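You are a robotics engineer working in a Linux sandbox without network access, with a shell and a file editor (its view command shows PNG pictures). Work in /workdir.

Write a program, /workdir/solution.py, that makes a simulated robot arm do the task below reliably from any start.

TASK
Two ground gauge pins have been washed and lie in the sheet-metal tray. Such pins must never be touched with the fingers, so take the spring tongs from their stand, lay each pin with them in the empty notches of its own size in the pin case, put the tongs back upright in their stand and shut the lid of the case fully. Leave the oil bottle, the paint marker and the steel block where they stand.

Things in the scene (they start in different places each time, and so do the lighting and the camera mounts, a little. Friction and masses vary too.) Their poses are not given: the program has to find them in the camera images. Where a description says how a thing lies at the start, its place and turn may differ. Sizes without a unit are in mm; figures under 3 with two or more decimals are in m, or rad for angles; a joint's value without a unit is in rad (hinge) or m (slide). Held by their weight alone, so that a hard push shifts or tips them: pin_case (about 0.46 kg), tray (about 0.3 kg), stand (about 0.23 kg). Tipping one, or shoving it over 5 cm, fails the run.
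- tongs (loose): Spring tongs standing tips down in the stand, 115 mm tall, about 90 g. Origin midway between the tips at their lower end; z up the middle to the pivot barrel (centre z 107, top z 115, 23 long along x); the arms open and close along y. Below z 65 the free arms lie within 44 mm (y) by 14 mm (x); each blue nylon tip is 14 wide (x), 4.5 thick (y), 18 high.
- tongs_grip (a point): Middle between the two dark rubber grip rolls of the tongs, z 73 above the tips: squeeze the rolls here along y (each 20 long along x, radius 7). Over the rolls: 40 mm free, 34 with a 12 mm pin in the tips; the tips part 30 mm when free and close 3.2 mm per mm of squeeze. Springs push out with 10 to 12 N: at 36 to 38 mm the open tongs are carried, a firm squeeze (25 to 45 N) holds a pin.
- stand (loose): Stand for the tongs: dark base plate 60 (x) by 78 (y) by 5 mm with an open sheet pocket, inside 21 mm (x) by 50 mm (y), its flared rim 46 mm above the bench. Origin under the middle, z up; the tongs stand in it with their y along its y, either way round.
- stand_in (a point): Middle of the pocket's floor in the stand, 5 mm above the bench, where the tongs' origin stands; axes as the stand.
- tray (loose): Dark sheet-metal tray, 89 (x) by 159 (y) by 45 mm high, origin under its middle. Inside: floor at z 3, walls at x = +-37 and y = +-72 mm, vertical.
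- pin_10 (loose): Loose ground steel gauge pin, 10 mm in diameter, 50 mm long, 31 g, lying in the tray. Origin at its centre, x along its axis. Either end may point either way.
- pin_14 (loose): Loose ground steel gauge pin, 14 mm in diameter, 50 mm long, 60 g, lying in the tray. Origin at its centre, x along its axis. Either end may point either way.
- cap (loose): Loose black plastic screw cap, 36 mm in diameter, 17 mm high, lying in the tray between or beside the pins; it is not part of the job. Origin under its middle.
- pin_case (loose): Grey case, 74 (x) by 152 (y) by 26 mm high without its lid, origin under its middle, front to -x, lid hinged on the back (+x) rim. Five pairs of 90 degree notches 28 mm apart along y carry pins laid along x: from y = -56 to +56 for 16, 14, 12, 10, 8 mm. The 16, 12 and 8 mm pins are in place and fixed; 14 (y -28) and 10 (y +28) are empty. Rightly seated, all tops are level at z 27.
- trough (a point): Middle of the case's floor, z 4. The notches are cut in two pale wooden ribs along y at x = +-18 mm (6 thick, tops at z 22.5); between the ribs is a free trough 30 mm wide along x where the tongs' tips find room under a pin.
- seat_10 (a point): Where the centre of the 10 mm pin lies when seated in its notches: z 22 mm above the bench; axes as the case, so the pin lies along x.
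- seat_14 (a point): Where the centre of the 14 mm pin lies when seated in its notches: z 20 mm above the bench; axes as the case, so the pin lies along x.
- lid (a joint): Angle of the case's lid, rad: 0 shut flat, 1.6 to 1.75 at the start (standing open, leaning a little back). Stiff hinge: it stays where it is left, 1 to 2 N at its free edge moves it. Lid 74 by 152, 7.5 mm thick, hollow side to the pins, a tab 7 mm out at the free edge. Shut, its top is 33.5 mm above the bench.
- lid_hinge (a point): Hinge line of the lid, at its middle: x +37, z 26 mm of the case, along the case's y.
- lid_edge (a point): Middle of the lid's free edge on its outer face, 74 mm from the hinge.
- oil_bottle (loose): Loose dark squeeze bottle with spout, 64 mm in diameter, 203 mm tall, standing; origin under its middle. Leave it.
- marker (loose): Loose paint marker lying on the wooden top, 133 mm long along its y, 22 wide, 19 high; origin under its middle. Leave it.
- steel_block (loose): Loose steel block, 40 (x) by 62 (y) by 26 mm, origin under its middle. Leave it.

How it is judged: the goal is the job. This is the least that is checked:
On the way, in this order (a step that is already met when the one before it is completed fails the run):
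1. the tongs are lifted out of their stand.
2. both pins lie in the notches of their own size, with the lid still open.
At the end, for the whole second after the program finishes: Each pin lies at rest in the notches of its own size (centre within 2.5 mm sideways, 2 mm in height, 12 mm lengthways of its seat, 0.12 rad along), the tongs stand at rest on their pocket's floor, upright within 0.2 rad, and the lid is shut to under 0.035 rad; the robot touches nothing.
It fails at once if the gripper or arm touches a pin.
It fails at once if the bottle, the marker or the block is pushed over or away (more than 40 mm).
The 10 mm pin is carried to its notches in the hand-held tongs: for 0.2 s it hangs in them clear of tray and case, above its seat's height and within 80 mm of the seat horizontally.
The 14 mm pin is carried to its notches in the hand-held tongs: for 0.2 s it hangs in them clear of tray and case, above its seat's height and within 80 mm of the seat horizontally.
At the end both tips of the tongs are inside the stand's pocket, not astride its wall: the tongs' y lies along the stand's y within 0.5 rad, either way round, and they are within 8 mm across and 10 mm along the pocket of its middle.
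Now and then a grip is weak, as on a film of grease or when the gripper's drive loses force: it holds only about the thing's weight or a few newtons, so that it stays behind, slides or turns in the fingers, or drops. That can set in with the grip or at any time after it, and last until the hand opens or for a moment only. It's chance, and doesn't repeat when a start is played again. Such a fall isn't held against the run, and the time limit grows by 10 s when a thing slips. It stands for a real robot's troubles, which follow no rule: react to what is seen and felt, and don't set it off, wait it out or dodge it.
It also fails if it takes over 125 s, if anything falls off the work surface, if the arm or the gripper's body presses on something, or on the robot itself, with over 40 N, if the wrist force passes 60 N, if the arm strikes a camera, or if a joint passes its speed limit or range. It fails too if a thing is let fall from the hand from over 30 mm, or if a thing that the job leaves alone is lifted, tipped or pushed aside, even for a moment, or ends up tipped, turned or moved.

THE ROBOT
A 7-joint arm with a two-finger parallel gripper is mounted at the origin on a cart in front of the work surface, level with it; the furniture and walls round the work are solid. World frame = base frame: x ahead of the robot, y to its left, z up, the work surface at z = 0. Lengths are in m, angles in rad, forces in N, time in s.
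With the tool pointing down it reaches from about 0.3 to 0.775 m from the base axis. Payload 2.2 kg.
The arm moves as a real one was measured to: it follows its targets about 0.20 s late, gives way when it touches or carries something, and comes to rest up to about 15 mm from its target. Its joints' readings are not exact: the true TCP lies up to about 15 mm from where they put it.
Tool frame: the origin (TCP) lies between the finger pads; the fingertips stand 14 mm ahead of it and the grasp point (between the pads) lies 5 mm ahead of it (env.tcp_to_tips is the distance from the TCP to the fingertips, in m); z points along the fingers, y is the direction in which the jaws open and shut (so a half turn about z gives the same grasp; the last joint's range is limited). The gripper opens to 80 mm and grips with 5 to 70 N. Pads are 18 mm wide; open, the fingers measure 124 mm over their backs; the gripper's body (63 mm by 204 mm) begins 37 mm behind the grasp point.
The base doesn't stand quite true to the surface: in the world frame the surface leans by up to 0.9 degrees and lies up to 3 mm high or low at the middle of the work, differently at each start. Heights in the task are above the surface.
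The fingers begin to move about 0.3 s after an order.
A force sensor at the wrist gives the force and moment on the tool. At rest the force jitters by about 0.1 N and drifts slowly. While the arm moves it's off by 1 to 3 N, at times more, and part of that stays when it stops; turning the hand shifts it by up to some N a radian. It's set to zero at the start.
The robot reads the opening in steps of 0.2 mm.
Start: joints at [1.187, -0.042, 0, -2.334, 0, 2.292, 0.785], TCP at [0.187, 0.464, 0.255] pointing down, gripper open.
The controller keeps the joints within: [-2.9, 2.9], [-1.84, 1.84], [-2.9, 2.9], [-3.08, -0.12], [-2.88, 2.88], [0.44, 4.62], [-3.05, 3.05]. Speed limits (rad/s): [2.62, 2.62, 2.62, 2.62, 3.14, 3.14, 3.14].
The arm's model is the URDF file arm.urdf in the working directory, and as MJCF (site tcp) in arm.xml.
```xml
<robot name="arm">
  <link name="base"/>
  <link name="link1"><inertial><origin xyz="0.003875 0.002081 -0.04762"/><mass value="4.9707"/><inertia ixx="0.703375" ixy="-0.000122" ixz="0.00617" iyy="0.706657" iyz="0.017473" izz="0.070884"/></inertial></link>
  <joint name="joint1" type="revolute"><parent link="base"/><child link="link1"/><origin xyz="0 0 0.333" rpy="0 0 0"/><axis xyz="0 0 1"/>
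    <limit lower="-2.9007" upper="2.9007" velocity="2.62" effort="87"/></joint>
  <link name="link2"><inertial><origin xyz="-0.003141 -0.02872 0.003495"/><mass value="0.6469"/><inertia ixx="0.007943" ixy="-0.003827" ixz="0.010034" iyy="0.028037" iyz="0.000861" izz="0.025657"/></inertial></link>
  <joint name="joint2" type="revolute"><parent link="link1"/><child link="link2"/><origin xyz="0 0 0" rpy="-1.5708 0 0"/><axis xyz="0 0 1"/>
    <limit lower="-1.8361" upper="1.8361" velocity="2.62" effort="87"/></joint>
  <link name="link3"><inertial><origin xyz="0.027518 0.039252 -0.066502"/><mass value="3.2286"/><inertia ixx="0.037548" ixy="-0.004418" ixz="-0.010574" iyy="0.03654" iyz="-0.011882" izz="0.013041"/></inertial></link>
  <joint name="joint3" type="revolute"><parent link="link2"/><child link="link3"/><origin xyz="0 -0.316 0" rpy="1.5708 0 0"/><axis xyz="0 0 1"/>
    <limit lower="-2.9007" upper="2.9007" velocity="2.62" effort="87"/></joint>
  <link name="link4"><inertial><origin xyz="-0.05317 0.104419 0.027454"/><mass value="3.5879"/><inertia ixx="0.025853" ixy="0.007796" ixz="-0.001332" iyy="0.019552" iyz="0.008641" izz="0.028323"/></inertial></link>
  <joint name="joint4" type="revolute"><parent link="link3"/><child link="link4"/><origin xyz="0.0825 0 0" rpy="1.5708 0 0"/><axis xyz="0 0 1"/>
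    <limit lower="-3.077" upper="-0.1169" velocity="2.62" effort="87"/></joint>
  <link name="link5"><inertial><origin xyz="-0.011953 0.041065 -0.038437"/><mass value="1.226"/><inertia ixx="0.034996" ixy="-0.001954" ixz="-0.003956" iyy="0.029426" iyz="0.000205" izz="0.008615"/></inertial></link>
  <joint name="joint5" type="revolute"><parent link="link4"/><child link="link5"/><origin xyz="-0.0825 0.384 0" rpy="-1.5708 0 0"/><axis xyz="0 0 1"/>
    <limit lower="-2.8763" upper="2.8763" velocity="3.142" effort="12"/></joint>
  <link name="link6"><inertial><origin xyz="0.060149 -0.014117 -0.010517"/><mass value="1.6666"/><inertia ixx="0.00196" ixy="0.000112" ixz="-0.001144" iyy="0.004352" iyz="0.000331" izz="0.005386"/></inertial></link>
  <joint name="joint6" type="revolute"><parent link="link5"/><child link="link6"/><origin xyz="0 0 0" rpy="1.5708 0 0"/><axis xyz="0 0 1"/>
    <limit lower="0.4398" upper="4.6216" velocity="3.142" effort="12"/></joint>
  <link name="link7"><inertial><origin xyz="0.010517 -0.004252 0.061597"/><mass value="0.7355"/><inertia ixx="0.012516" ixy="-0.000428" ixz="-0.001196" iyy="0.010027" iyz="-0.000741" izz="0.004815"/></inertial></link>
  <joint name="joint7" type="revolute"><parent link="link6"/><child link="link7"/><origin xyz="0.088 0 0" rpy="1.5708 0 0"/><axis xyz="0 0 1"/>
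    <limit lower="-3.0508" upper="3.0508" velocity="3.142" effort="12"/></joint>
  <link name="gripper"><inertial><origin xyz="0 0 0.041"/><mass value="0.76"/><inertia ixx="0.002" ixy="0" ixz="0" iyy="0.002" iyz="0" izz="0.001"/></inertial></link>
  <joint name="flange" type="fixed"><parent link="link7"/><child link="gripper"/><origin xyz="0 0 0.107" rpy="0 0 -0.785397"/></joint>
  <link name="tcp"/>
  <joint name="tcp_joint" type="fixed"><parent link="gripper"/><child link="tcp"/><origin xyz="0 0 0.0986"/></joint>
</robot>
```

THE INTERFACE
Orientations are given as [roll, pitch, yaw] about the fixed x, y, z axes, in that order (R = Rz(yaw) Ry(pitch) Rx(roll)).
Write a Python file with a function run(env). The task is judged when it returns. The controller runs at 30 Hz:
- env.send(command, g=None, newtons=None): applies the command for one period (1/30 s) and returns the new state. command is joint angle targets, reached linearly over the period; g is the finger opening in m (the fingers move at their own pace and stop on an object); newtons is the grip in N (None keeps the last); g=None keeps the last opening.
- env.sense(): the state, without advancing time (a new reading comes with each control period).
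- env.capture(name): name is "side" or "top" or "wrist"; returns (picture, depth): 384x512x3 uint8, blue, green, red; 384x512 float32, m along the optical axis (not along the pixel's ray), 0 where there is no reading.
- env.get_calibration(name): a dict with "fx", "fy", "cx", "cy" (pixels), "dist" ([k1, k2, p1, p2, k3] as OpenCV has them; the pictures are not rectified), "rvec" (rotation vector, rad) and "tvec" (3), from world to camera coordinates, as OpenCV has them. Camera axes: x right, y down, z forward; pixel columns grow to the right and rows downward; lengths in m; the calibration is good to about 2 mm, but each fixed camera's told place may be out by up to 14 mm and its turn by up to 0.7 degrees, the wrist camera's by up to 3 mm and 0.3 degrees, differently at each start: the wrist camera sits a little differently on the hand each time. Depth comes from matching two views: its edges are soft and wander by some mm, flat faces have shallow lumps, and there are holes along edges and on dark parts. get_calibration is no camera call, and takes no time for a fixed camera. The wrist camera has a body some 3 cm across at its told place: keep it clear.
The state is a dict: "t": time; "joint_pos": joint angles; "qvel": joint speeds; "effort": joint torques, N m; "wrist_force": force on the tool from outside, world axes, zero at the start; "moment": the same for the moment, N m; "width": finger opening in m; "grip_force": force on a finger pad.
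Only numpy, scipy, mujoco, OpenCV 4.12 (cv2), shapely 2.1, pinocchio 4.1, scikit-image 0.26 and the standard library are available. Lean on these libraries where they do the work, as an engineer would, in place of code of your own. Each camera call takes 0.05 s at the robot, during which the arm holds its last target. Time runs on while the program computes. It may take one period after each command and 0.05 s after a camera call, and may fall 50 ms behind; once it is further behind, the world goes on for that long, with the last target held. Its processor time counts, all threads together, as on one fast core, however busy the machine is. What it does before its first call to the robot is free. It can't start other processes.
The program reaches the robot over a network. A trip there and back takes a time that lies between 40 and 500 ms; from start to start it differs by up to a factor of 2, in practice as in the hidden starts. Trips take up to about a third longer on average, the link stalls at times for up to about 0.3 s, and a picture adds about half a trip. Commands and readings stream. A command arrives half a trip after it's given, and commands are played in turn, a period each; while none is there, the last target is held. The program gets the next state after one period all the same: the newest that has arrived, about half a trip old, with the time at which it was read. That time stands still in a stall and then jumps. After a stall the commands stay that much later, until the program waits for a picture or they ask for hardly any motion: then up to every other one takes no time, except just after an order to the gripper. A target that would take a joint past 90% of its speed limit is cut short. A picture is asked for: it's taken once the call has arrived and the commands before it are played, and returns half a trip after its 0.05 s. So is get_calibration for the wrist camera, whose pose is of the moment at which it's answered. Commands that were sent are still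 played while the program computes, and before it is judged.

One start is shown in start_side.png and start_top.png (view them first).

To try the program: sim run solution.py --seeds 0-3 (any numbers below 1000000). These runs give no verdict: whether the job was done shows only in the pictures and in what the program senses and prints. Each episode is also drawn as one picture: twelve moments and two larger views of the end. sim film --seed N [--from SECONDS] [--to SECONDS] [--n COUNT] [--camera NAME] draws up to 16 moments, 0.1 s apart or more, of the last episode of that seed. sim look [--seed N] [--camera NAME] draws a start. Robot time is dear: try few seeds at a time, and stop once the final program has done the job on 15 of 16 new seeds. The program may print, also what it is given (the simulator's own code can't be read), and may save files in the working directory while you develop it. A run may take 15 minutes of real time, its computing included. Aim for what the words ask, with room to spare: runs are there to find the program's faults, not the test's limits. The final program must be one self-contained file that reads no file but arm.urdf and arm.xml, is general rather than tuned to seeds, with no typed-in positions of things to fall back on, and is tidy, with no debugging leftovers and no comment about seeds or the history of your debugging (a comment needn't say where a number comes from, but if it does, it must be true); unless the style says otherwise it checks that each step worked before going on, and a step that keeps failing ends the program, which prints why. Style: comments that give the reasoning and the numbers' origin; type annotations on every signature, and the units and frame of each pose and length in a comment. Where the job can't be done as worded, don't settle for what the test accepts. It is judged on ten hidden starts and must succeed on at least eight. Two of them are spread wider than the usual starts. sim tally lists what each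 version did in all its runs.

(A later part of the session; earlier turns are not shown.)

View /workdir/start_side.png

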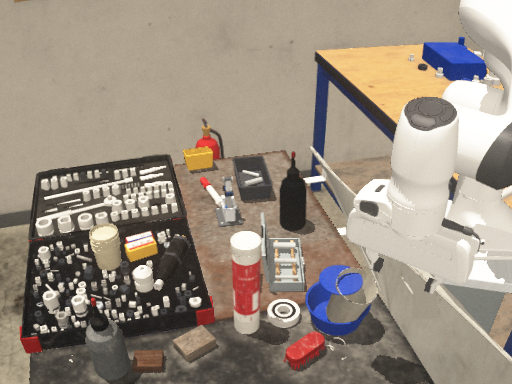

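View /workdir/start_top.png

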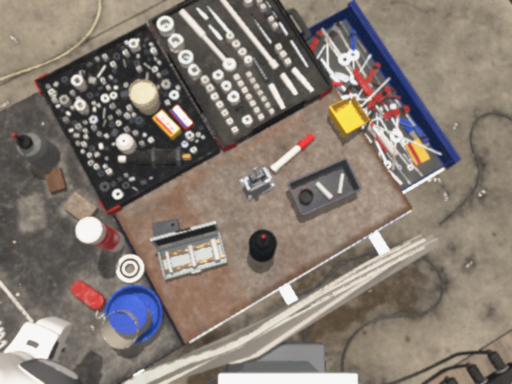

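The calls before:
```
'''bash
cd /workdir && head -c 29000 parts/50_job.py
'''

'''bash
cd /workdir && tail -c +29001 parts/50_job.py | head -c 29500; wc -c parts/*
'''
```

```text


# -------------------------------------------------------------------------------------- job

TIME_LIMIT = 135.0  # s: 125, and 10 more after a slip
TRIES = 4  # for each step

# The pads are blocks 17.6 by 18.4 mm; the wrist camera sees their top, side and inner faces.
PADS = Shape([box((0, s * 44, FINGERTIP / MM + 9.2), (17.6, 8, 18.4)) for s in (-1, 1)])
PAD_MIDDLE = FINGERTIP + 0.0092  # m, z in the hand frame

SQUEEZE = 35.0  # N, middle of the range that holds a pin
FIRM = 7.0  # N: a sound grip reads more, as the springs alone press with 10 N
SHUT = 0.027  # m, an opening less than that of the closed tongs, so the squeeze is by force
WITH_PIN = (0.0308, 0.036)  # m: squeezed, the tongs read 29 mm empty and 32 to 34 with a pin
TONGS_WEIGHT = 0.9  # N
CARRY_GAP = 24  # mm between the tips while the empty tongs are carried

HALF_TURNS = (np.eye(4), frame(yaw=np.pi))  # tongs, pins and hand work either way round
BODY_ROOM = 0.02  # m, wanted between the hand and anything else
BODY_LEAST = 0.005  # m, never less than this
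TIPS_ROOM = 0.004  # m, wanted round the tongs' tips and the fingertips
CRAMPED = 2.5  # the penalty for 8 mm of room; a change of grasp is worth as much

LID_STEEP = 1.4  # rad: below this a push on the lid presses the case down more than along
LID_SHUT = 0.025  # rad: the task's 0.035, less the error of measuring it


def opening_for(gap: float) -> float:
    """Finger opening (m) at which the tips are gap (mm) apart.

    They close 3.2 mm per mm of squeeze, from 39.2 mm on, as the rolls sink a little into the
    pads. Above 38 mm the springs no longer press the rolls on the pads firmly.
    """
    return min(39.2 - (30 - gap) / 3.2, 37.8) * MM


@dataclass(frozen=True, eq=False)
class Grasp:
    """A way to hold the tongs."""
    hand: Pose  # the hand's pose in the tongs' frame
    width: float  # m, the tongs' size between the pads
    opening: float  # m, ordered to hold them
    back: float  # m, drawn back by this the fingertips are 20 mm clear of the tongs

    @property
    def wide(self) -> float:
        """Opening (m) for coming to the tongs and leaving them."""
        return self.width + 0.016


# The working grasp. The barrel meets the palm with the TCP 79 mm above the tips, the rolls
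# leave the pads at 86.6 mm, and squeezing lifts the barrel by 2 mm.
BY_ROLLS = Grasp(frame(z=0.0825), 0.040, opening_for(CARRY_GAP), 0.066)
# Held by the ends of the barrel, the gripper's long body lies across the tongs instead of
# along them. This gets them out of and into a stand that the bottle is too close to.
BY_BARREL = Grasp(frame(z=0.111, yaw=np.pi / 2), 0.018, 0.012, 0.038)
# Fallen tongs are taken at a slant, so that the hand is above the bench both while they lie
# and when they stand again: by the rolls if they lie flat, by the barrel if they lie on edge.
# The pads' middles are 5 or 6 mm towards the upper side, to keep their corners off the bench.
ASLANT = [grasp for slant in (0.87, 1.1) for grasp in (
    Grasp(frame(0.005, 0, GRIP_HEIGHT, pitch=slant) @ frame(z=-PAD_MIDDLE),
          BY_ROLLS.width, BY_ROLLS.opening, 0.06),
    Grasp(frame(0, 0.006, 0.107, roll=-slant) @ frame(z=-PAD_MIDDLE, yaw=np.pi / 2),
          BY_BARREL.width, BY_BARREL.opening, 0.05))]
GRASPS = [BY_ROLLS, BY_BARREL, *ASLANT]


class Slipped(Failed):
    """The tongs or the pin are no longer held as they were."""


def cheapest(options: Iterable[tuple[float, Any]], penalty: Callable[[Any], float]
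             ) -> tuple[Any, float]:
    """The option with the least cost plus penalty, and its penalty; None if all are infinite."""
    best, least = (None, np.inf), np.inf
    for cost, option in sorted(options, key=lambda pair: pair[0]):
        if cost >= least:
            break
        extra = penalty(option)
        if cost + extra < least:
            best, least = (option, extra), cost + extra
    return best


def crowding(clearance: float, least: float, room: float) -> float:
    """Penalty for a clearance (m): 0 with room to spare, 4 at the least allowed, then infinite."""
    return np.inf if clearance < least else 4 * (max(room - clearance, 0) / (room - least)) ** 2


def raised(pose: Pose, height: float) -> Pose:
    """A hand pose (world) drawn back along the hand's own axis by height (m)."""
    return pose @ frame(z=height)


class Job:
    """The steps of the task. Each one looks, acts, checks, and raises Failed if it went wrong."""

    def __init__(self, env: Any) -> None:
        self.env = env
        self.arm = Arm(env)
        self.scene = Scene()
        self.lens = Lens(env.get_calibration("wrist"))
        self.mount = inv(self.arm.pose) @ self.lens.pose  # the camera's pose in the hand
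        self.body = body_points(self.mount[:3, 3])
        self.grasp: Grasp | None = None  # how the tongs are held, if they are
        self.tongs = np.eye(4)  # their pose in the hand
        self.sound = True  # False if the grasp has gone weak or crooked and must be made anew
        self.pin: Thing | None = None  # the pin in them, with its pose in the tongs
        self.pin_size = 0  # mm
        self.laid: set[int] = set()  # sizes of the pins seen in their notches
        self.lost: dict[Any, Array] = {}  # where (m, world) the tongs or a pin went missing

    # ---- looking

    def look(self, *names: str) -> View:
        """Stop, take a wrist picture and correct the poses of the named things by it."""
        view = View(*self.arm.finish(picture=True), self.lens, self.arm.pose @ self.mount,
                    self.scene.bench, self.scene.floor)
        self.scene.bench = view.bench
        points = self.in_hand(view)
        view.own = (points[:, 2] > FINGERTIP - 0.006) & (np.abs(points[:, 0]) < 0.025) & (
            np.abs(points[:, 1]) < 0.07)
        if self.grasp:
            view.own |= TONGS.near(apply(inv(self.tongs), points), 0.004)
        if self.grasp is BY_ROLLS:
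            self.measure_tongs(view, points)
        for name in names:
            if not (self.scene.refit(view, name) or self.scene.refit(view, name, rough=True)):
                raise Failed(f"the wrist camera does not show the {name} where it was")
        return view

    def in_hand(self, view: View) -> Array:
        """The points (m, hand frame) of a view taken where the hand now is."""
        return apply((inv(self.arm.pose) @ view.bench).astype(np.float32), view.points)

    def measure_tongs(self, view: View, points: Array) -> None:
        """Correct the tongs' pose in the hand by a view and its points (m, hand frame)."""
        # The depth of the rolls shows whether they have slid on the pads.
        half = self.arm.state["width"] / MM / 2
        rolls = Shape([rod((0, s * (half - 6.6), 0), 14, 20) for s in (-1, 1)])
        grip = apply(self.tongs, np.array([0, 0, GRIP_HEIGHT]))
        # The fit puts rolls that have not slid 1 mm further along x and 1.5 mm higher.
        at_rolls = frame(grip[0] + 0.001, 0, grip[2] + 0.0015, pitch=np.arcsin(self.tongs[0, 2]))
        local = apply(inv(at_rolls), points[view.own])
        local = local[rolls.near(local, 0.005) & (np.abs(local[:, 1]) < (half - 2) * MM)]
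        step, share = fit(rolls, local, (0, 2), (0.002, 0.001))
        slide = at_rolls[:3, :3] @ step[:3, 3]
        print("DBG rolls", slide * 1e3, share, len(local))
        if share > 0.5 and norm(slide) > 0.0015:  # Less is within the error of this fit.
            self.tongs, grip = frame(*slide) @ self.tongs, grip + slide
        # The tips show how the tongs have turned: they are where their ray from the camera
        # leaves the sphere that they can reach about the grip.
        ray = find_tips(view, self.arm.pose @ self.tongs)
        if ray is None:
            raise Slipped("the tips of the tongs are not where they should be")
        ray = self.arm.pose[:3, :3].T @ ray
        expected = apply(self.tongs, np.array([0.007, 0, 0])) - grip
        camera = self.mount[:3, 3] - grip
        along = -camera @ ray
        seen = camera + ray * (along + np.sqrt(max(
            along ** 2 - camera @ camera + expected @ expected, 0)))
        self.tongs = frame(*grip) @ turn_between(expected, seen) @ frame(*-grip) @ self.tongs
        print("DBG tips", (seen - expected) * 1e3, self.tongs[:3, 3] * 1e3)
        if grip[2] < FINGERTIP + 0.001 or self.tongs[2, 2] < np.cos(0.15):
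            self.sound = False

    def search(self, name: Any, found: Callable[[View, Array], bool]) -> None:
        """Look down on the bench, first where a thing went missing, until found(view, place)
        says that it is near a place (m, world)."""
        scene, first = self.scene, self.lost[name]
        others = [scene.things[other].pose[:3, 3] for other in ("tray", "case", "stand")]
        others = [place for place in others if norm((place - first)[:2]) > 0.06]
        for place in [first, *sorted(others, key=lambda place: norm(place - first))]:
            x, y, _ = apply(inv(scene.bench), place)
            self.go_above(scene.bench @ frame(x, y, 0, heading(scene.things["case"].pose)), 0.2)
            view = self.look()
            for other in ("case", "tray", "stand"):  # What fell may have shifted them.
                scene.refit(view, other)
            if found(view, place):
                del self.lost[name]
                return
        raise Failed("the tongs are nowhere to be seen" if name == "tongs"
                     else f"the {name} mm pin is nowhere to be seen")

    # ---- moving

    def held_points(self) -> Array:
        """Points (m, hand frame) on the fingers and on whatever they hold."""
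        points = [finger_points(max(self.arm.opening, self.grasp.width if self.grasp else 0))]
        if self.grasp:
            points.append(apply(self.tongs, TONGS.skin(0.008)))
        if self.pin:
            points.append(apply(self.tongs @ self.pin.pose, self.pin.shape.skin(0.008)))
        return np.vstack(points)

    def travel(self, goal: Pose) -> None:
        """Take the hand to goal (world) by the shortest arch that keeps clear of everything."""
        start = self.arm.forward(self.arm.wanted)
        points = np.vstack([self.body, self.held_points()])
        side = np.cross(goal[:3, 3] - start[:3, 3], (0, 0, 1))
        side /= max(norm(side), 0.05)
        arches = []
        for rise, bend in itertools.product((0, 0.03, 0.06, 0.1, 0.14, 0.19), (0, -0.07, 0.07)):
            first, last = coordinates(start), coordinates(goal)
            first[2] = last[2] = max(first[2], last[2]) + rise
            middle = (first + last) / 2 + np.r_[side * bend, 0, 0, 0]
            legs = [start, *(frame(*row) for row in (first, middle, last)), goal]
            length = sum(norm((a - b)[:3, 3]) for a, b in zip(legs, legs[1:]))
            arches.append((length / 0.3, legs))
        ends = self.scene.clearance([start, goal], points, BODY_ROOM)

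        def penalty(legs: list[Pose]) -> float:
            if not all(map(self.arm.reaches, legs[1:-1])):
                return np.inf
            poses = timed_path(legs, 0.3, 0.55)[4:-3:3]
            # Near the ends the path cannot have more room than the ends themselves have.
            away = np.array([[norm((pose - end)[:3, 3]) for end in (start, goal)]
                             for pose in poses])
            room = np.minimum((ends + 0.15 * away).min(1), BODY_ROOM)
            spare = (self.scene.clearance(poses, points, BODY_ROOM) - room).min()
            return crowding(spare, -0.011, -0.002)

        legs, pen = cheapest(arches, penalty)
        if legs is None:
            raise Failed("there is no clear way for the hand")
        print("DBG travel", coordinates(goal), "via", legs[2][:3, 3], "ends", ends * 1e3, "pen", pen)
        self.arm.move(legs[1:], 0.3, 0.55)

    def swivel_cost(self, hand: Pose) -> float:
        """What it costs to turn the hand to a pose (world): about the time it takes, in s."""
        return abs(coordinates(hand)[3] - coordinates(self.arm.pose)[3]) / 2.5

    def hand_penalty(self, poses: Sequence[Pose], opening: float, ignore: Sequence[Any] = (),
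                     loose: cKDTree | None = None) -> float:
        """Penalty for hand poses (world) out of reach or near things; opening in m."""
        if not all(map(self.arm.reaches, poses)):
            return np.inf
        scene = self.scene
        over_bench = min(apply(inv(scene.bench) @ pose, self.body)[:, 2].min() for pose in poses)
        body = min(scene.clearance(poses, self.body, BODY_ROOM, ignore).min(), over_bench)
        fingers = scene.clearance(poses, finger_points(opening), 0.008, ignore, loose).min()
        return crowding(body, BODY_LEAST, BODY_ROOM) + crowding(fingers, 0.003, 0.008)

    def go_above(self, place: Pose, height: float) -> None:
        """Bring the TCP at least height (m) above a place (world), lined up with it."""
        # The hand stays 20 mm back, so that the tongs' tips do not hide the place.
        options = [(self.swivel_cost(hand) + 12 * more, hand)
                   for turn in HALF_TURNS for more in (0, 0.03, 0.06, 0.1, 0.15)
                   for hand in [place @ turn @ frame(-0.02, 0, height + more)]]
        held = self.held_points()
        hand, _ = cheapest(options, lambda hand: self.hand_penalty([hand], 0.06) + crowding(
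            self.scene.clearance([hand], held, BODY_ROOM)[0], BODY_LEAST, BODY_ROOM))
        if hand is None:
            raise Failed("there is no room to look from")
        self.travel(hand)

    def lower(self, ready: Pose, goal: Pose, point: Array, tolerance: float) -> None:
        """Bring the hand to goal by way of ready (both world), where it stops to check its aim.

        point (m, hand frame) must then be within tolerance (m) of its place. The rest of the
        way is slow, and given up if the hand meets something.
        """
        arm = self.arm
        arm.move([ready], 0.12)
        if arm.arrive(ready, point, tolerance) > 2.5 * tolerance:
            raise Failed("the arm does not come to its target")
        before = arm.state["wrist_force"][2]
        # 4 N is above what the sensor is off by while the arm moves slowly.
        met = arm.move([goal], 0.045, 0.3, lambda: arm.state["wrist_force"][2] > before + 4)
        arm.finish(free=False)
        print("DBG lowered", (apply(arm.pose, point) - apply(goal, point)) * 1e3, met)
        if norm(apply(arm.pose, point) - apply(goal, point)) > (0.003 if met else 0.005):
            arm.move([ready], 0.06)
            raise Failed("the hand met something on its way down")

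    # ---- survey

    def survey(self) -> None:
        """Map the bench with the top camera, then correct the map from above with the wrist's."""
        scene, arm = self.scene, self.arm
        lens = Lens(self.env.get_calibration("top"))
        top = View(*self.env.capture("top"), lens, lens.pose)
        # The robot is in the picture: its arm is above everything, its hand round the TCP.
        robot = (top.points[:, 2] > 0.28) | (norm(top.points - arm.pose[:3, 3], axis=1) < 0.11)
        heights = fill_holes(height_map(top.points[~robot]))
        found = find_things(heights)
        # From 0.38 m up the hand clears everything and the wrist camera sees all four things.
        middle = np.mean([pose[:2, 3] for pose in found.values()], axis=0)
        overview = frame(*middle, 0.38, heading(found["case"])) @ frame(x=0.02)
        arm.move([frame(z=0.1) @ arm.pose, overview], 0.35, 0.6)
        view = self.look()
        self.correct_mount(view)
        to_world = view.bench @ frame(*map_shift(heights, height_map(view.points[~view.own])))
        scene.things = {name: Thing(SHAPES[name], to_world @ found[name]) for name in found}
        scene.set_lid(LID_OPEN)
        for name in found:  # One that is hidden from here is measured when the hand gets to it.
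            scene.refit(view, name, rough=True, least=150)
        scene.things["tongs"] = Thing(TONGS, scene.things["stand"].pose @ frame(z=POCKET_FLOOR))
        scene.chart(heights, to_world)

    def correct_mount(self, view: View) -> None:
        """Remove the error of the camera's told place by where it sees the open fingers' pads."""
        points = self.in_hand(view)
        pads = PADS.near(points, 0.006) & (np.abs(points[:, 1]) < 0.046)  # Beyond are the fingers.
        step, share = fit(PADS, points[pads], (0, 1, 2), (0.002, 0.0007))
        print("DBG mount", step[:3, 3] * 1e3, share, pads.sum(), np.percentile(view.colours[pads].max(1), 90))
        if share < 0.6 or norm(step[:3, 3]) > 0.009:
            raise Failed("the wrist camera does not show the finger pads where they should be")
        self.mount = inv(step) @ self.mount
        view.bench = self.arm.pose @ self.mount @ inv(view.camera) @ view.bench

    # ---- tongs

    def plan_grasp(self, tongs: Pose, grasp: Grasp, loose: cKDTree | None = None
                   ) -> tuple[Pose | None, float]:
        """The best hand pose (world) for a grasp of tongs at a pose (world), and its penalty."""
        hands = [tongs @ turn @ grasp.hand for turn in HALF_TURNS]
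        fingers = finger_points(grasp.wide)
        options = [(self.swivel_cost(hand), hand) for hand in hands if hand[2, 2] > 0.4
                   and apply(inv(self.scene.bench) @ hand, fingers)[:, 2].min() > -0.002]
        return cheapest(options, lambda hand: self.hand_penalty(
            [hand, raised(hand, grasp.back)], grasp.wide, ("tongs",), loose))

    def choose_grasp(self, tongs: Pose, wanted: Grasp) -> tuple[Grasp, Pose]:
        """The wanted grasp of tongs at a pose (world), or another if there is no room for it,
        and its hand pose (world)."""
        # A slanting hand makes for long ways.
        options = [(CRAMPED * (grasp is not wanted) + 3 * (1 - hand[2, 2]) + penalty, (grasp, hand))
                   for grasp in GRASPS
                   for hand, penalty in [self.plan_grasp(tongs, grasp, NOTHING)] if hand is not None]
        if not options:
            raise Failed("there is no room for the hand at the tongs")
        return min(options, key=lambda pair: pair[0])[1]

    def grasp_tongs(self, wanted: Grasp) -> None:
        """Take the free tongs, in the wanted way if there is room for it, and lift them."""
        scene, arm = self.scene, self.arm
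        if "tongs" not in scene.things:
            self.search("tongs", lambda view, place: scene.find_tongs(view, place, 0.25))
        grasp, hand = self.choose_grasp(scene.things["tongs"].pose, wanted)
        arm.opening = grasp.wide
        self.travel(raised(hand, grasp.back))
        view = self.look()
        scene.refit(view, "stand")
        if not scene.find_tongs(view, hand[:3, 3], 0.1):
            self.lost["tongs"] = hand[:3, 3]
            del scene.things["tongs"]
            raise Failed("the tongs are no longer where they were")
        tongs = scene.things["tongs"].pose
        if (inv(hand) @ tongs @ grasp.hand)[1, 1] < 0:
            tongs = tongs @ HALF_TURNS[1]
        hand = tongs @ grasp.hand
        loose = scene.beside(view, "tongs", 0.09)
        if np.isinf(self.hand_penalty([hand], grasp.wide, ("tongs",), loose)):
            raise Failed("something is in the way of the fingers")
        arm.move([raised(hand, grasp.back - 0.02), raised(hand, 0.012), hand], (0.12, 0.12, 0.04))
        on_target = arm.arrive(hand, np.zeros(3), 0.001) < 0.0025
        if on_target:
            arm.grip(grasp.opening, SQUEEZE)
        print("DBG grip", arm.state["width"], arm.state["grip_force"])
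        if arm.state["grip_force"] < FIRM or abs(arm.state["width"] - grasp.width) > 0.004:
            arm.grip(grasp.wide, SQUEEZE)
            arm.move([raised(hand, grasp.back)], 0.12)
            raise Failed("the fingers did not get a firm hold of the tongs")
        self.grasp, self.tongs, self.sound = grasp, inv(arm.pose) @ tongs, True
        # The fingers have centred them.
        self.tongs[1, 3] -= apply(self.tongs, grasp.hand[:3, 3])[1]
        del scene.things["tongs"]
        arm.load, arm.watch = TONGS_WEIGHT, self.check_hold
        up = tongs[:3, 2] if tongs[2, 2] > 0.9 else np.array([0, 0, 1])  # out of the pocket
        arm.move([frame(*(0.06 * up)) @ arm.pose], 0.12)

    def plan_standing(self, place: Pose) -> tuple[Pose | None, float]:
        """The best hand pose (world) with the held tongs at a place (world), and its penalty."""
        hands = [place @ turn @ inv(self.tongs) for turn in HALF_TURNS]
        return cheapest([(self.swivel_cost(hand), hand) for hand in hands],
                        lambda hand: self.hand_penalty(
                            [hand, frame(z=0.058) @ hand, raised(hand, self.grasp.back)],
                            self.grasp.wide))

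    def stand_tongs(self, place: Pose, in_stand: bool) -> None:
        """Stand the held tongs upright at a place (world) and let go of them."""
        scene, arm, grasp = self.scene, self.arm, self.grasp
        hand, _ = self.plan_standing(place)
        if hand is None:
            raise Failed("there is no room for the hand to put the tongs down")
        self.travel(frame(z=0.058) @ hand)  # The tips are 17 mm above the pocket's rim.
        if in_stand:
            self.look("stand")
            place = scene.things["stand"].pose @ frame(z=POCKET_FLOOR)
        else:
            view = self.look()
            place = view.on_bench(place)
            if len(scene.unexplained(view, place[:3, 3], 0.03, 0.035)) > 60:
                scene.bare = scene.bare[norm(scene.bare - place[:3, 3], axis=1) > 0.05]
                raise Failed("something lies where the tongs were to stand")
        if (inv(hand @ self.tongs) @ place)[0, 0] < 0:
            place = place @ HALF_TURNS[1]
        # Going 1 mm too deep makes sure that they stand before the fingers open.
        ready, hand = (place @ frame(z=z) @ inv(self.tongs)
                       for z in (0.047 if in_stand else 0.012, -0.001))
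        self.lower(ready, hand, self.tongs[:3, 3], 0.0015)
        arm.watch, arm.load = None, 0.0
        arm.grip(grasp.wide, SQUEEZE)
        self.grasp = None
        scene.things["tongs"] = Thing(TONGS, place)
        arm.move([raised(hand, grasp.back)], 0.12)

    def spare_place(self, then: Grasp) -> Pose:
        """A pose (world) on the bare bench where the held tongs can stand and be taken anew."""
        here = self.arm.pose @ self.tongs
        yaw = np.arctan2(-here[0, 1], here[1, 1])
        bare, stand = self.scene.bare, self.scene.things["stand"].pose[:3, 3]
        ways = norm((bare - here[:3, 3])[:, :2], axis=1) + norm(bare - stand, axis=1) / 2
        options = [(5 * ways[k] + abs(turn) / 2, frame(*bare[k], yaw + turn))
                   for k in np.argsort(ways)[:150] for turn in np.arange(-1, 3) * np.pi / 4]

        def penalty(place: Pose) -> float:
            if self.scene.distance(place[None, :3, 3], 0.05)[0] < 0.045:
                return np.inf
            first = self.plan_standing(place)[1]
            return first if np.isinf(first) else first + self.plan_grasp(place, then)[1]

        place, _ = cheapest(options, penalty)
        if place is None:
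            raise Failed("there is no free spot on the bench to stand the tongs on")
        return place

    def hold_tongs(self, grasp: Grasp) -> None:
        """End up holding the tongs soundly in the given way.

        A grasp is changed by standing them on the bench and taking them anew.
        """
        if self.grasp is None:
            self.grasp_tongs(grasp)
        if self.grasp is not grasp or not self.sound:
            self.stand_tongs(self.spare_place(grasp), in_stand=False)
            self.grasp_tongs(grasp)
        if self.grasp is not grasp:
            raise Failed("there is no room to change the grasp on the tongs")

    def return_tongs(self) -> None:
        """Put the tongs back in their stand and see that they are in it."""
        scene = self.scene
        pocket = scene.things["stand"].pose @ frame(z=POCKET_FLOOR)
        grasp, _ = self.choose_grasp(pocket, self.grasp or BY_ROLLS)
        if not self.grasp:
            self.grasp_tongs(grasp)
        if self.grasp is not grasp and self.plan_standing(pocket)[1] > CRAMPED:
            self.hold_tongs(grasp)
        self.stand_tongs(pocket, in_stand=True)
        if not scene.find_tongs(self.look("stand"), pocket[:3, 3], 0.1):
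            self.lost["tongs"] = pocket[:3, 3]
            del scene.things["tongs"]
        if not scene.tongs_are_home():
            raise Failed("the tongs do not stand in the pocket")

    # ---- slips

    def check_hold(self) -> None:
        """Run every period while the tongs are held: raise Slipped if the grip has changed."""
        width, force = self.arm.state["width"], self.arm.state["grip_force"]
        if force < (0.6 * FIRM if self.sound else 0.3):
            raise Slipped(f"the grip on the tongs fell to {force:.1f} N")
        if width < min(self.grasp.width - 0.004, 0.028):
            raise Slipped("the tongs have left the fingers")
        if self.pin and not WITH_PIN[0] < width < WITH_PIN[1]:
            raise Slipped(f"the pin is gone, the fingers being {width / MM:.1f} mm apart")

    def take_stock(self) -> None:
        """After a slip: stop, and find out what is still in the hand."""
        arm, scene = self.arm, self.scene
        place = apply(arm.pose, self.tongs[:3, 3])
        arm.watch = None
        arm.finish(free=False)
        state = arm.state
        if self.pin and WITH_PIN[0] < state["width"] < WITH_PIN[1] and state["grip_force"] > 15:
            try:
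                self.measure_held_pin(self.look())
                arm.watch = self.check_hold
                return
            except Slipped:
                pass
        if self.pin:
            self.lost[self.pin_size], self.pin = place, None
        arm.grip(self.grasp.opening, SQUEEZE)
        held = arm.state["grip_force"] > 0.3 and arm.state["width"] > self.grasp.width - 0.004
        self.sound &= arm.state["grip_force"] > FIRM
        if held:
            try:
                self.look()
            except Slipped:
                held = False
        print("DBG stock", held, self.sound, arm.state["width"], arm.state["grip_force"])
        if held:
            arm.load, arm.watch = TONGS_WEIGHT, self.check_hold
        else:
            arm.load, self.grasp, self.lost["tongs"] = 0.0, None, place
            arm.grip(BY_ROLLS.wide, SQUEEZE)
        arm.move([frame(z=0.06) @ arm.pose], 0.12)
        for size in PINS:  # Whatever fell may have struck a pin that lay near.
            if size in scene.things and norm((scene.things[size].pose[:3, 3] - place)[:2]) < 0.12:
                self.forget_pin(size)

    # ---- pins

    def forget_pin(self, size: int) -> None:
        """Note that a pin has to be looked for, starting where it last was."""
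        self.lost[size] = self.scene.things.pop(size).pose[:3, 3]
        self.laid.discard(size)

    def search_pin(self, size: int) -> None:
        """Find a pin that is lost, or has not been seen yet and so should be in the tray."""
        scene = self.scene
        if size not in self.lost:
            self.go_above(scene.things["tray"].pose, 0.17)
            view = self.look("tray")
            for unseen in PINS.keys() - scene.things.keys() - self.lost.keys():
                if not scene.find_pin(view, unseen, scene.things["tray"].pose[:3, 3], 0.085):
                    self.lost[unseen] = scene.things["tray"].pose[:3, 3]
        if size in self.lost:
            self.search(size, lambda view, place: scene.find_pin(view, size, place, 0.25))

    def tongs_penalty(self, hand: Pose, gap: float, size: int, loose: cKDTree,
                      least: float = 0.0012) -> float:
        """Penalty for working on pin size with the hand at a pose (world), the tips gap (mm)
        apart, among loose things' points (m, world); they need least (m) of room."""
        points = apply(self.tongs, lower_arms(gap))
        room = self.scene.clearance([hand, raised(hand, 0.02)], points, TIPS_ROOM, (size,), loose)
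        penalty = crowding(room.min(), least, TIPS_ROOM)
        return penalty if np.isinf(penalty) else penalty + self.hand_penalty(
            [hand, raised(hand, 0.045)], BY_ROLLS.width)

    def plan_pick(self, size: int, loose: cKDTree, turn_cost: float) -> tuple[Pose, float]:
        """Hand pose (world) and tip gap (mm) for taking a pin among loose points (m, world).

        A pin is round, so the tongs may lean about its axis to keep the hand off the bottle
        or the tongs off a wall, as long as the tips still reach below its middle. A pin that
        has rolled against something may be free only at one end.
        """
        pin, radius = self.scene.things[size].pose, size * MM / 2
        options = []
        for turn, lean, slide, spare in itertools.product(
                HALF_TURNS, np.arange(-4, 5) * 0.07, (0, -0.004, 0.004, -0.018, 0.018), (11, 7, 4)):
            gap
```

```text
 = min(size + spare, 25)
            # The lower tip's outer edge stays 0.7 mm above what the pin lies on.
            depth = (radius - 0.0007 - (gap / 2 + 4.5) * MM * abs(np.sin(lean))) / np.cos(lean)
            if depth > 0.0012:
                hand = pin @ turn @ frame(slide, roll=lean) @ frame(z=-depth) @ inv(self.tongs)
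                cost = (turn_cost * self.swivel_cost(hand) + 4 * abs(lean) + 150 * abs(slide)
                        + (11 - spare) ** 2 / 30 + 400 * max(0.003 - depth, 0))
                options.append((cost, (hand, gap)))
        best, pen = cheapest(options, lambda option: self.tongs_penalty(*option, size, loose))
        if best is None:
            raise Failed(f"the tongs find no room round the {size} mm pin")
        print("DBG pick", coordinates(best[0]), best[1], pen, loose.n)
        return best

    def pick_pin(self, size: int) -> None:
        """Take a pin with the tongs and lift it above the tray's rim."""
        scene, arm = self.scene, self.arm
        hand, gap = self.plan_pick(size, NOTHING, 1)
        arm.opening = opening_for(gap)
        self.travel(raised(hand, 0.05))
        view = self.look()
        scene.refit(view, min(("tray", "case"), key=lambda name: norm(
            (scene.things[name].pose - hand)[:2, 3])))
        if not scene.find_pin(view, size, scene.things[size].pose[:3, 3], 0.05):
            self.forget_pin(size)
            raise Failed(f"the {size} mm pin is no longer where it was")
        hand, gap = self.plan_pick(size, scene.beside(view, size, 0.06), 4)
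        arm.opening = opening_for(gap)
        if self.swivel_cost(hand) > 0.3:  # A half turn would spoil the measurement.
            self.travel(raised(hand, 0.05))
            if scene.find_pin(view := self.look(), size, scene.things[size].pose[:3, 3], 0.05):
                hand, gap = self.plan_pick(size, scene.beside(view, size, 0.06), 100)
        self.lower(raised(hand, size * MM + 0.004), hand, self.tongs[:3, 3], 0.001)
        pin = inv(arm.pose @ self.tongs) @ scene.things[size].pose
        print("DBG at pin", pin[:3, 3] * 1e3)
        if pin[2, 3] > 0.0005:
            arm.grip(SHUT, SQUEEZE)
        print("DBG squeeze", arm.state["width"], arm.state["grip_force"])
        if arm.state["grip_force"] < 20 or not WITH_PIN[0] < arm.state["width"] < WITH_PIN[1]:
            self.sound &= arm.opening > SHUT or arm.state["grip_force"] > 20
            arm.grip(opening_for(gap), SQUEEZE)
            arm.move([raised(hand, 0.05)], 0.1)
            raise Failed(f"the tongs did not close firmly on the {size} mm pin")
        # The tips have centred the pin and turned it along their faces.
        pitch = -np.arctan(pin[2, 0] / pin[0, 0])
        self.pin = Thing(PINS[size], frame(pin[0, 3], 0, pin[2, 3], pitch=pitch))
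        self.pin_size = size
        del scene.things[size]
        arm.load = TONGS_WEIGHT + 0.003 * size ** 2  # N: 31 g at 10 mm, 60 g at 14 mm
        arm.move([raised(hand, 0.058)], 0.12)

    def plan_place(self, turn_cost: float) -> Pose:
        """Hand pose (world) that has the held pin 1 mm above its seat."""
        size = self.pin_size
        seat = self.scene.things["case"].pose @ frame(z=0.001) @ SEATS[size]
        options = [(turn_cost * self.swivel_cost(hand) + 4 * abs(lean), hand)
                   for turn in HALF_TURNS for lean in np.arange(-6, 7) * 0.07
                   for hand in [seat @ turn @ frame(roll=lean) @ inv(self.tongs @ self.pin.pose)]]
        # Grazing a neighbour in the case is better than coming close to the bottle.
        hand, pen = cheapest(options, lambda hand: self.tongs_penalty(
            hand, size + 7, size, NOTHING, least=-0.001))
        if hand is None:
            raise Failed(f"there is no room for the hand above the {size} mm notches")
        print("DBG place", coordinates(hand), pen)
        return hand

    def measure_held_pin(self, view: View) -> None:
        """See that the pin is in the tongs, and correct its pose if it has moved in them."""
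        pin, size = self.pin, self.pin_size
        points = apply(inv(self.tongs), self.in_hand(view))
        points = points[pin.shape.near(apply(inv(pin.pose), points), 0.012)]
        points = points[Shape(tongs_parts(size)).distance(points) > 0.0015]
        pose = fit_pin(points, size, pin.pose, least=0.014)
        if pose is None:
            raise Slipped(f"the {size} mm pin is not to be seen in the tongs")
        change = inv(pin.pose) @ pose
        print("DBG held", change[:3, 3] * 1e3, change[1:3, 0])
        # Smaller changes are within the error of this fit.
        if abs(change[0, 3]) > 0.004 or abs(change[2, 3]) > 0.0012 or abs(change[2, 0]) > 0.04:
            pin.pose = frame(pose[0, 3], 0, pose[2, 3], pitch=-np.arcsin(pose[2, 0]))

    def release_pin(self, hand: Pose) -> None:
        """Lower the held pin until the hand is at a pose (world), let go of it and draw back."""
        arm, size, held = self.arm, self.pin_size, self.tongs @ self.pin.pose
        self.lower(raised(hand, 0.012), hand, held[:3, 3], 0.001)
        self.pin, arm.load = None, TONGS_WEIGHT
        self.scene.things[size] = Thing(PINS[size], self.scene.bench @ frame(
            *(inv(self.scene.bench) @ hand @ held)[:3, 3], heading(hand @ held)))
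        arm.grip(opening_for(size + 7), SQUEEZE)
        arm.move([raised(hand, 0.02), raised(hand, 0.055)], (0.06, 0.12))
        arm.opening = opening_for(CARRY_GAP)

    def put_pin_aside(self) -> None:
        """Lay the held pin on the bare bench, where it can be taken by its middle."""
        size, held = self.pin_size, self.tongs @ self.pin.pose
        here, height = self.arm.pose @ held, size * MM / 2 + 0.001
        options = [(5 * norm((point - here[:3, 3])[:2]),
                    frame(*point, heading(here)) @ frame(z=height) @ inv(held))
                   for point in self.scene.bare]
        hand, _ = cheapest(options, lambda hand: self.tongs_penalty(hand, 25, size, NOTHING))
        if hand is None:
            raise Failed("there is no free spot on the bench to lay the pin on")
        self.travel(raised(hand, 0.04))
        self.release_pin(self.look().on_bench(hand @ held, height) @ inv(held))

    def place_pin(self) -> None:
        """Lay the held pin in its notches and look where it has come to lie."""
        scene, arm, size = self.scene, self.arm, self.pin_size
        self.travel(raised(self.plan_place(1), 0.04))
        self.measure_held_pin(self.look("case"))
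        hand = self.plan_place(4)
        if self.swivel_cost(hand) > 0.3:  # A half turn would spoil the measurement.
            self.travel(raised(hand, 0.04))
            self.look("case")
            hand = self.plan_place(100)
        self.release_pin(hand)
        view = self.look("case")
        scene.measure_lid(view)
        if not scene.find_pin(view, size, scene.things["case"].pose[:3, 3], 0.1):
            self.forget_pin(size)

    def lay_pin(self, size: int) -> None:
        """Bring one pin from wherever it lies to its notches."""
        if not self.pin:
            self.hold_tongs(BY_ROLLS)
            if size not in self.scene.things:
                self.search_pin(size)
            if not self.scene.seated(size):
                self.pick_pin(size)
        # Further off the pin's middle, the tips would not fit between the ribs.
        if self.pin and abs(self.pin.pose[0, 3]) > 0.007:
            self.put_pin_aside()
            self.pick_pin(size)
        if self.pin:
            self.place_pin()
        if not self.scene.seated(size):
            raise Failed(f"the {size} mm pin does not lie in its notches")
        self.laid.add(size)

    # ---- lid

    def look_at_lid(self) -> None:
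        """Measure the lid's angle from where the hand is, and the case's pose if it shows."""
        view = self.look()
        if self.scene.lid_angle > LID_STEEP and not self.scene.refit(view, "case"):
            self.scene.refit(view, "case", rough=True)
        if not self.scene.measure_lid(view):
            raise Failed("the wrist camera does not show the lid on the case")

    def pinch_path(self, side: int, along: float, twist: float, end: float) -> list[Pose]:
        """Hand poses (world): above the lid, astride its edge, round with it to the angle end,
        and off it again.

        side (+-1) is the way round of the hand, along (m) its place along the hinge and twist
        (rad) its lean along the hinge, which keeps the wrist out of its singularity.
        """
        # The pads' middles are 66 mm from the hinge. That shrinks by 1.5 mm on the way, so
        # that an error does not lift the case.
        path = [self.scene.things["case"].pose @ lid_pose(angle)
                @ frame(-radius, along, LID_TOP / 2, pitch=-np.pi / 2) @ frame(roll=twist)
                @ frame(z=-PAD_MIDDLE, yaw=side * np.pi / 2)
                for angle, radius in np.linspace((self.scene.lid_angle, 0.066), (end, 0.0645), 5)]
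        return [raised(path[0], 0.045), *path, raised(path[-1], 0.035)]

    def tip_lid_forward(self) -> None:
        """Pinch the upright lid and turn it well past the vertical, if there is room to.

        A push on the upright lid takes about as much force as slides the case on the bench.
        Turning it between the fingers puts only a moment on the case.
        """
        arm = self.arm
        # The places along the hinge leave out the tab.
        options = [(self.swivel_cost(self.scene.things["case"].pose @ frame(yaw=side * np.pi / 2))
                    + 10 * abs(along) + abs(twist) + 4 * end, (side, along, twist, end))
                   for side in (-1, 1) for along in (-0.06, -0.045, -0.032, 0.032, 0.045, 0.06)
                   for twist in (0, -0.2, 0.2, -0.4, 0.4) for end in (1.1, 1.25)]
        choice, pen = cheapest(options, lambda choice: self.hand_penalty(
            self.pinch_path(*choice)[::-1], 0.03, ("lid",)))
        print("DBG pinch", choice, pen)
        if choice is None:
            return
        arm.opening = 0.03
        self.travel(self.pinch_path(*choice)[0])
        self.look_at_lid()
        path = self.pinch_path(*choice)
        self.lower(raised(path[1], 0.03), path[1], np.zeros(3), 0.002)
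        arm.grip(0.0, 50.0)
        print("DBG pinched", arm.state["width"], arm.state["grip_force"])
        before = arm.state["wrist_force"].copy()
        if arm.state["width"] > 0.002:
            arm.move(path[2:-1], 0.04, stop=lambda: norm(arm.state["wrist_force"] - before) > 15)
            arm.finish(free=False)
            self.scene.set_lid(choice[-1])
        print("DBG turned", arm.state["width"], arm.state["wrist_force"] - before)
        arm.grip(0.024, SQUEEZE)
        arm.move([raised(arm.pose, 0.035)], 0.12)

    def push_path(self, grip: Pose, along: float) -> list[Pose]:
        """Hand poses (world) in which the closed fingertips push the lid shut from behind.

        grip is the hand's turn in the case's frame and along (m) the place along the hinge.
        The fingertips spiral in from 67 to 50 mm off the hinge: near the edge the push is
        lightest, and their drag towards the hinge holds the case down.
        """
        case, now = self.scene.things["case"].pose, self.scene.lid_angle
        corners = lattice((-0.009, 0.009), (-0.012, 0.012), (0,)) @ grip[:3, :3].T
        first = min(now, np.pi / 2)
        poses = []
        for angle in np.linspace(first, 0, 9):
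            lid = lid_pose(angle)
            outward = LID_TOP - (corners @ lid[:3, 2]).min()
            tips = apply(lid, np.array([-0.05 - 0.017 * angle / (np.pi / 2), along, outward]))
            poses.append(frame(*tips) @ grip @ frame(z=-FINGERTIP))
        # The push starts 12 mm off the lid, however far back its edge leans.
        start = frame(*lid_pose(first)[:3, 2] * (0.012 + 0.081 * (now - first))) @ poses[0]
        return [case @ pose for pose in (frame(z=0.045) @ start, start, *poses)]

    def plan_push(self, turn_cost: float) -> list[Pose]:
        """The best of the paths that push_path makes."""
        scene = self.scene
        # An upright lid pushed off its middle would twist the case round.
        off_middle = 150 if scene.lid_angle > LID_STEEP else 40  # cost per m
        options = [(turn_cost * self.swivel_cost(scene.things["case"].pose @ grip)
                    + 4 * abs(pitch) + 5 * abs(roll) + off_middle * abs(along), (grip, along))
                   for yaw in np.arange(8) * np.pi / 4 for pitch in (0, -0.2, -0.4)
                   for roll in (0, -0.15, 0.15) for along in (0, -0.025, 0.025, -0.05, 0.05)
                   for grip in [frame(pitch=pitch, roll=roll) @ frame(yaw=yaw)]]

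        def penalty(option: tuple[Pose, float]) -> float:
            path = self.push_path(*option)
            approach = self.hand_penalty(path[:2], 0)
            return approach if np.isinf(approach) else max(
                approach, self.hand_penalty(path[4::3], 0, ("lid", "case", *PINS)))

        best, pen = cheapest(options, penalty)
        if best is None:
            raise Failed("there is no room for the hand to push the lid")
        print("DBG lid path", coordinates(best[0])[3:], best[1], pen)
        return self.push_path(*best)

    def shut_lid(self) -> None:
        """Shut the lid and see that it is."""
        scene, arm = self.scene, self.arm
        if scene.lid_angle > LID_STEEP:
            self.tip_lid_forward()
        arm.opening = 0.0
        self.travel(self.plan_push(1)[0])
        self.look_at_lid()
        path = self.plan_push(100)
        arm.move(path[:2], 0.12)
        before = arm.state["wrist_force"].copy()

        def pushing(limit: float) -> Callable[[], bool]:
            return lambda: norm(arm.state["wrist_force"] - before) > limit

        # The hinge gives way to 3 N at most; much more means that the lid is down, or stuck.
        if not arm.move(path[2:], 0.055, stop=pushing(7)):
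            # The arm is soft: to press with 6 N it needs a target well below the lid.
            arm.move([frame(z=-0.015) @ path[-1]], 0.025, 0.2, pushing(6))
        arm.finish(free=False)
        print("DBG pressed", arm.state["wrist_force"] - before, (inv(path[-1]) @ arm.pose)[:3, 3] * 1e3)
        arm.move([frame(z=0.075) @ arm.pose], 0.15)
        self.look_at_lid()
        if scene.lid_angle > LID_SHUT:
            raise Failed(f"the lid is still {scene.lid_angle:.2f} rad open")

    # ---- the whole job

    def next_step(self, failures: Counter) -> tuple[str, Callable[[], None]] | None:
        """What remains to be done first, by what has been seen so far."""
        steps = {f"lay the {size} mm pin": partial(self.lay_pin, size) for size in PINS
                 if size not in self.laid and not (self.pin and size != self.pin_size)}
        if steps:  # A pin that gives trouble may be hemmed in by the other, so they take turns.
            return min(steps.items(), key=lambda step: failures[step[0]])
        if not self.scene.tongs_are_home():
            return "put the tongs back", self.return_tongs
        if self.scene.lid_angle > LID_SHUT:
            return "shut the lid", self.shut_lid
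        return None

    def do(self) -> None:
        """Work until nothing remains to be done, or a step keeps failing."""
        self.survey()
        failures: Counter = Counter()
        slipped = False
        while step := self.next_step(failures):
            what, action = step
            try:
                if slipped:
                    self.take_stock()
                    slipped = False
                    continue
                action()
                print(f"Done: {what}.")
            except Failed as failure:
                failures[what] += 1
                if failures[what] >= TRIES or self.arm.state["t"] > TIME_LIMIT:
                    raise Failed(f"could not {what}: {failure}") from failure
                print(f"Trouble while trying to {what}: {failure}.")
                slipped = isinstance(failure, Slipped)
        print("DBG friction", self.arm.friction.ravel())


def run(env: Any) -> None:
    """Do the task with the robot env; if a step keeps failing, stop and say why."""
    try:
        Job(env).do()
    except Failed as failure:
        print(f"Stopped: {failure}.")
 9643 parts/10_geometry.py
18144 parts/20_vision.py
11537 parts/30_arm.py
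12195 parts/40_scene.py
45289 parts/50_job.py
96808 total
```

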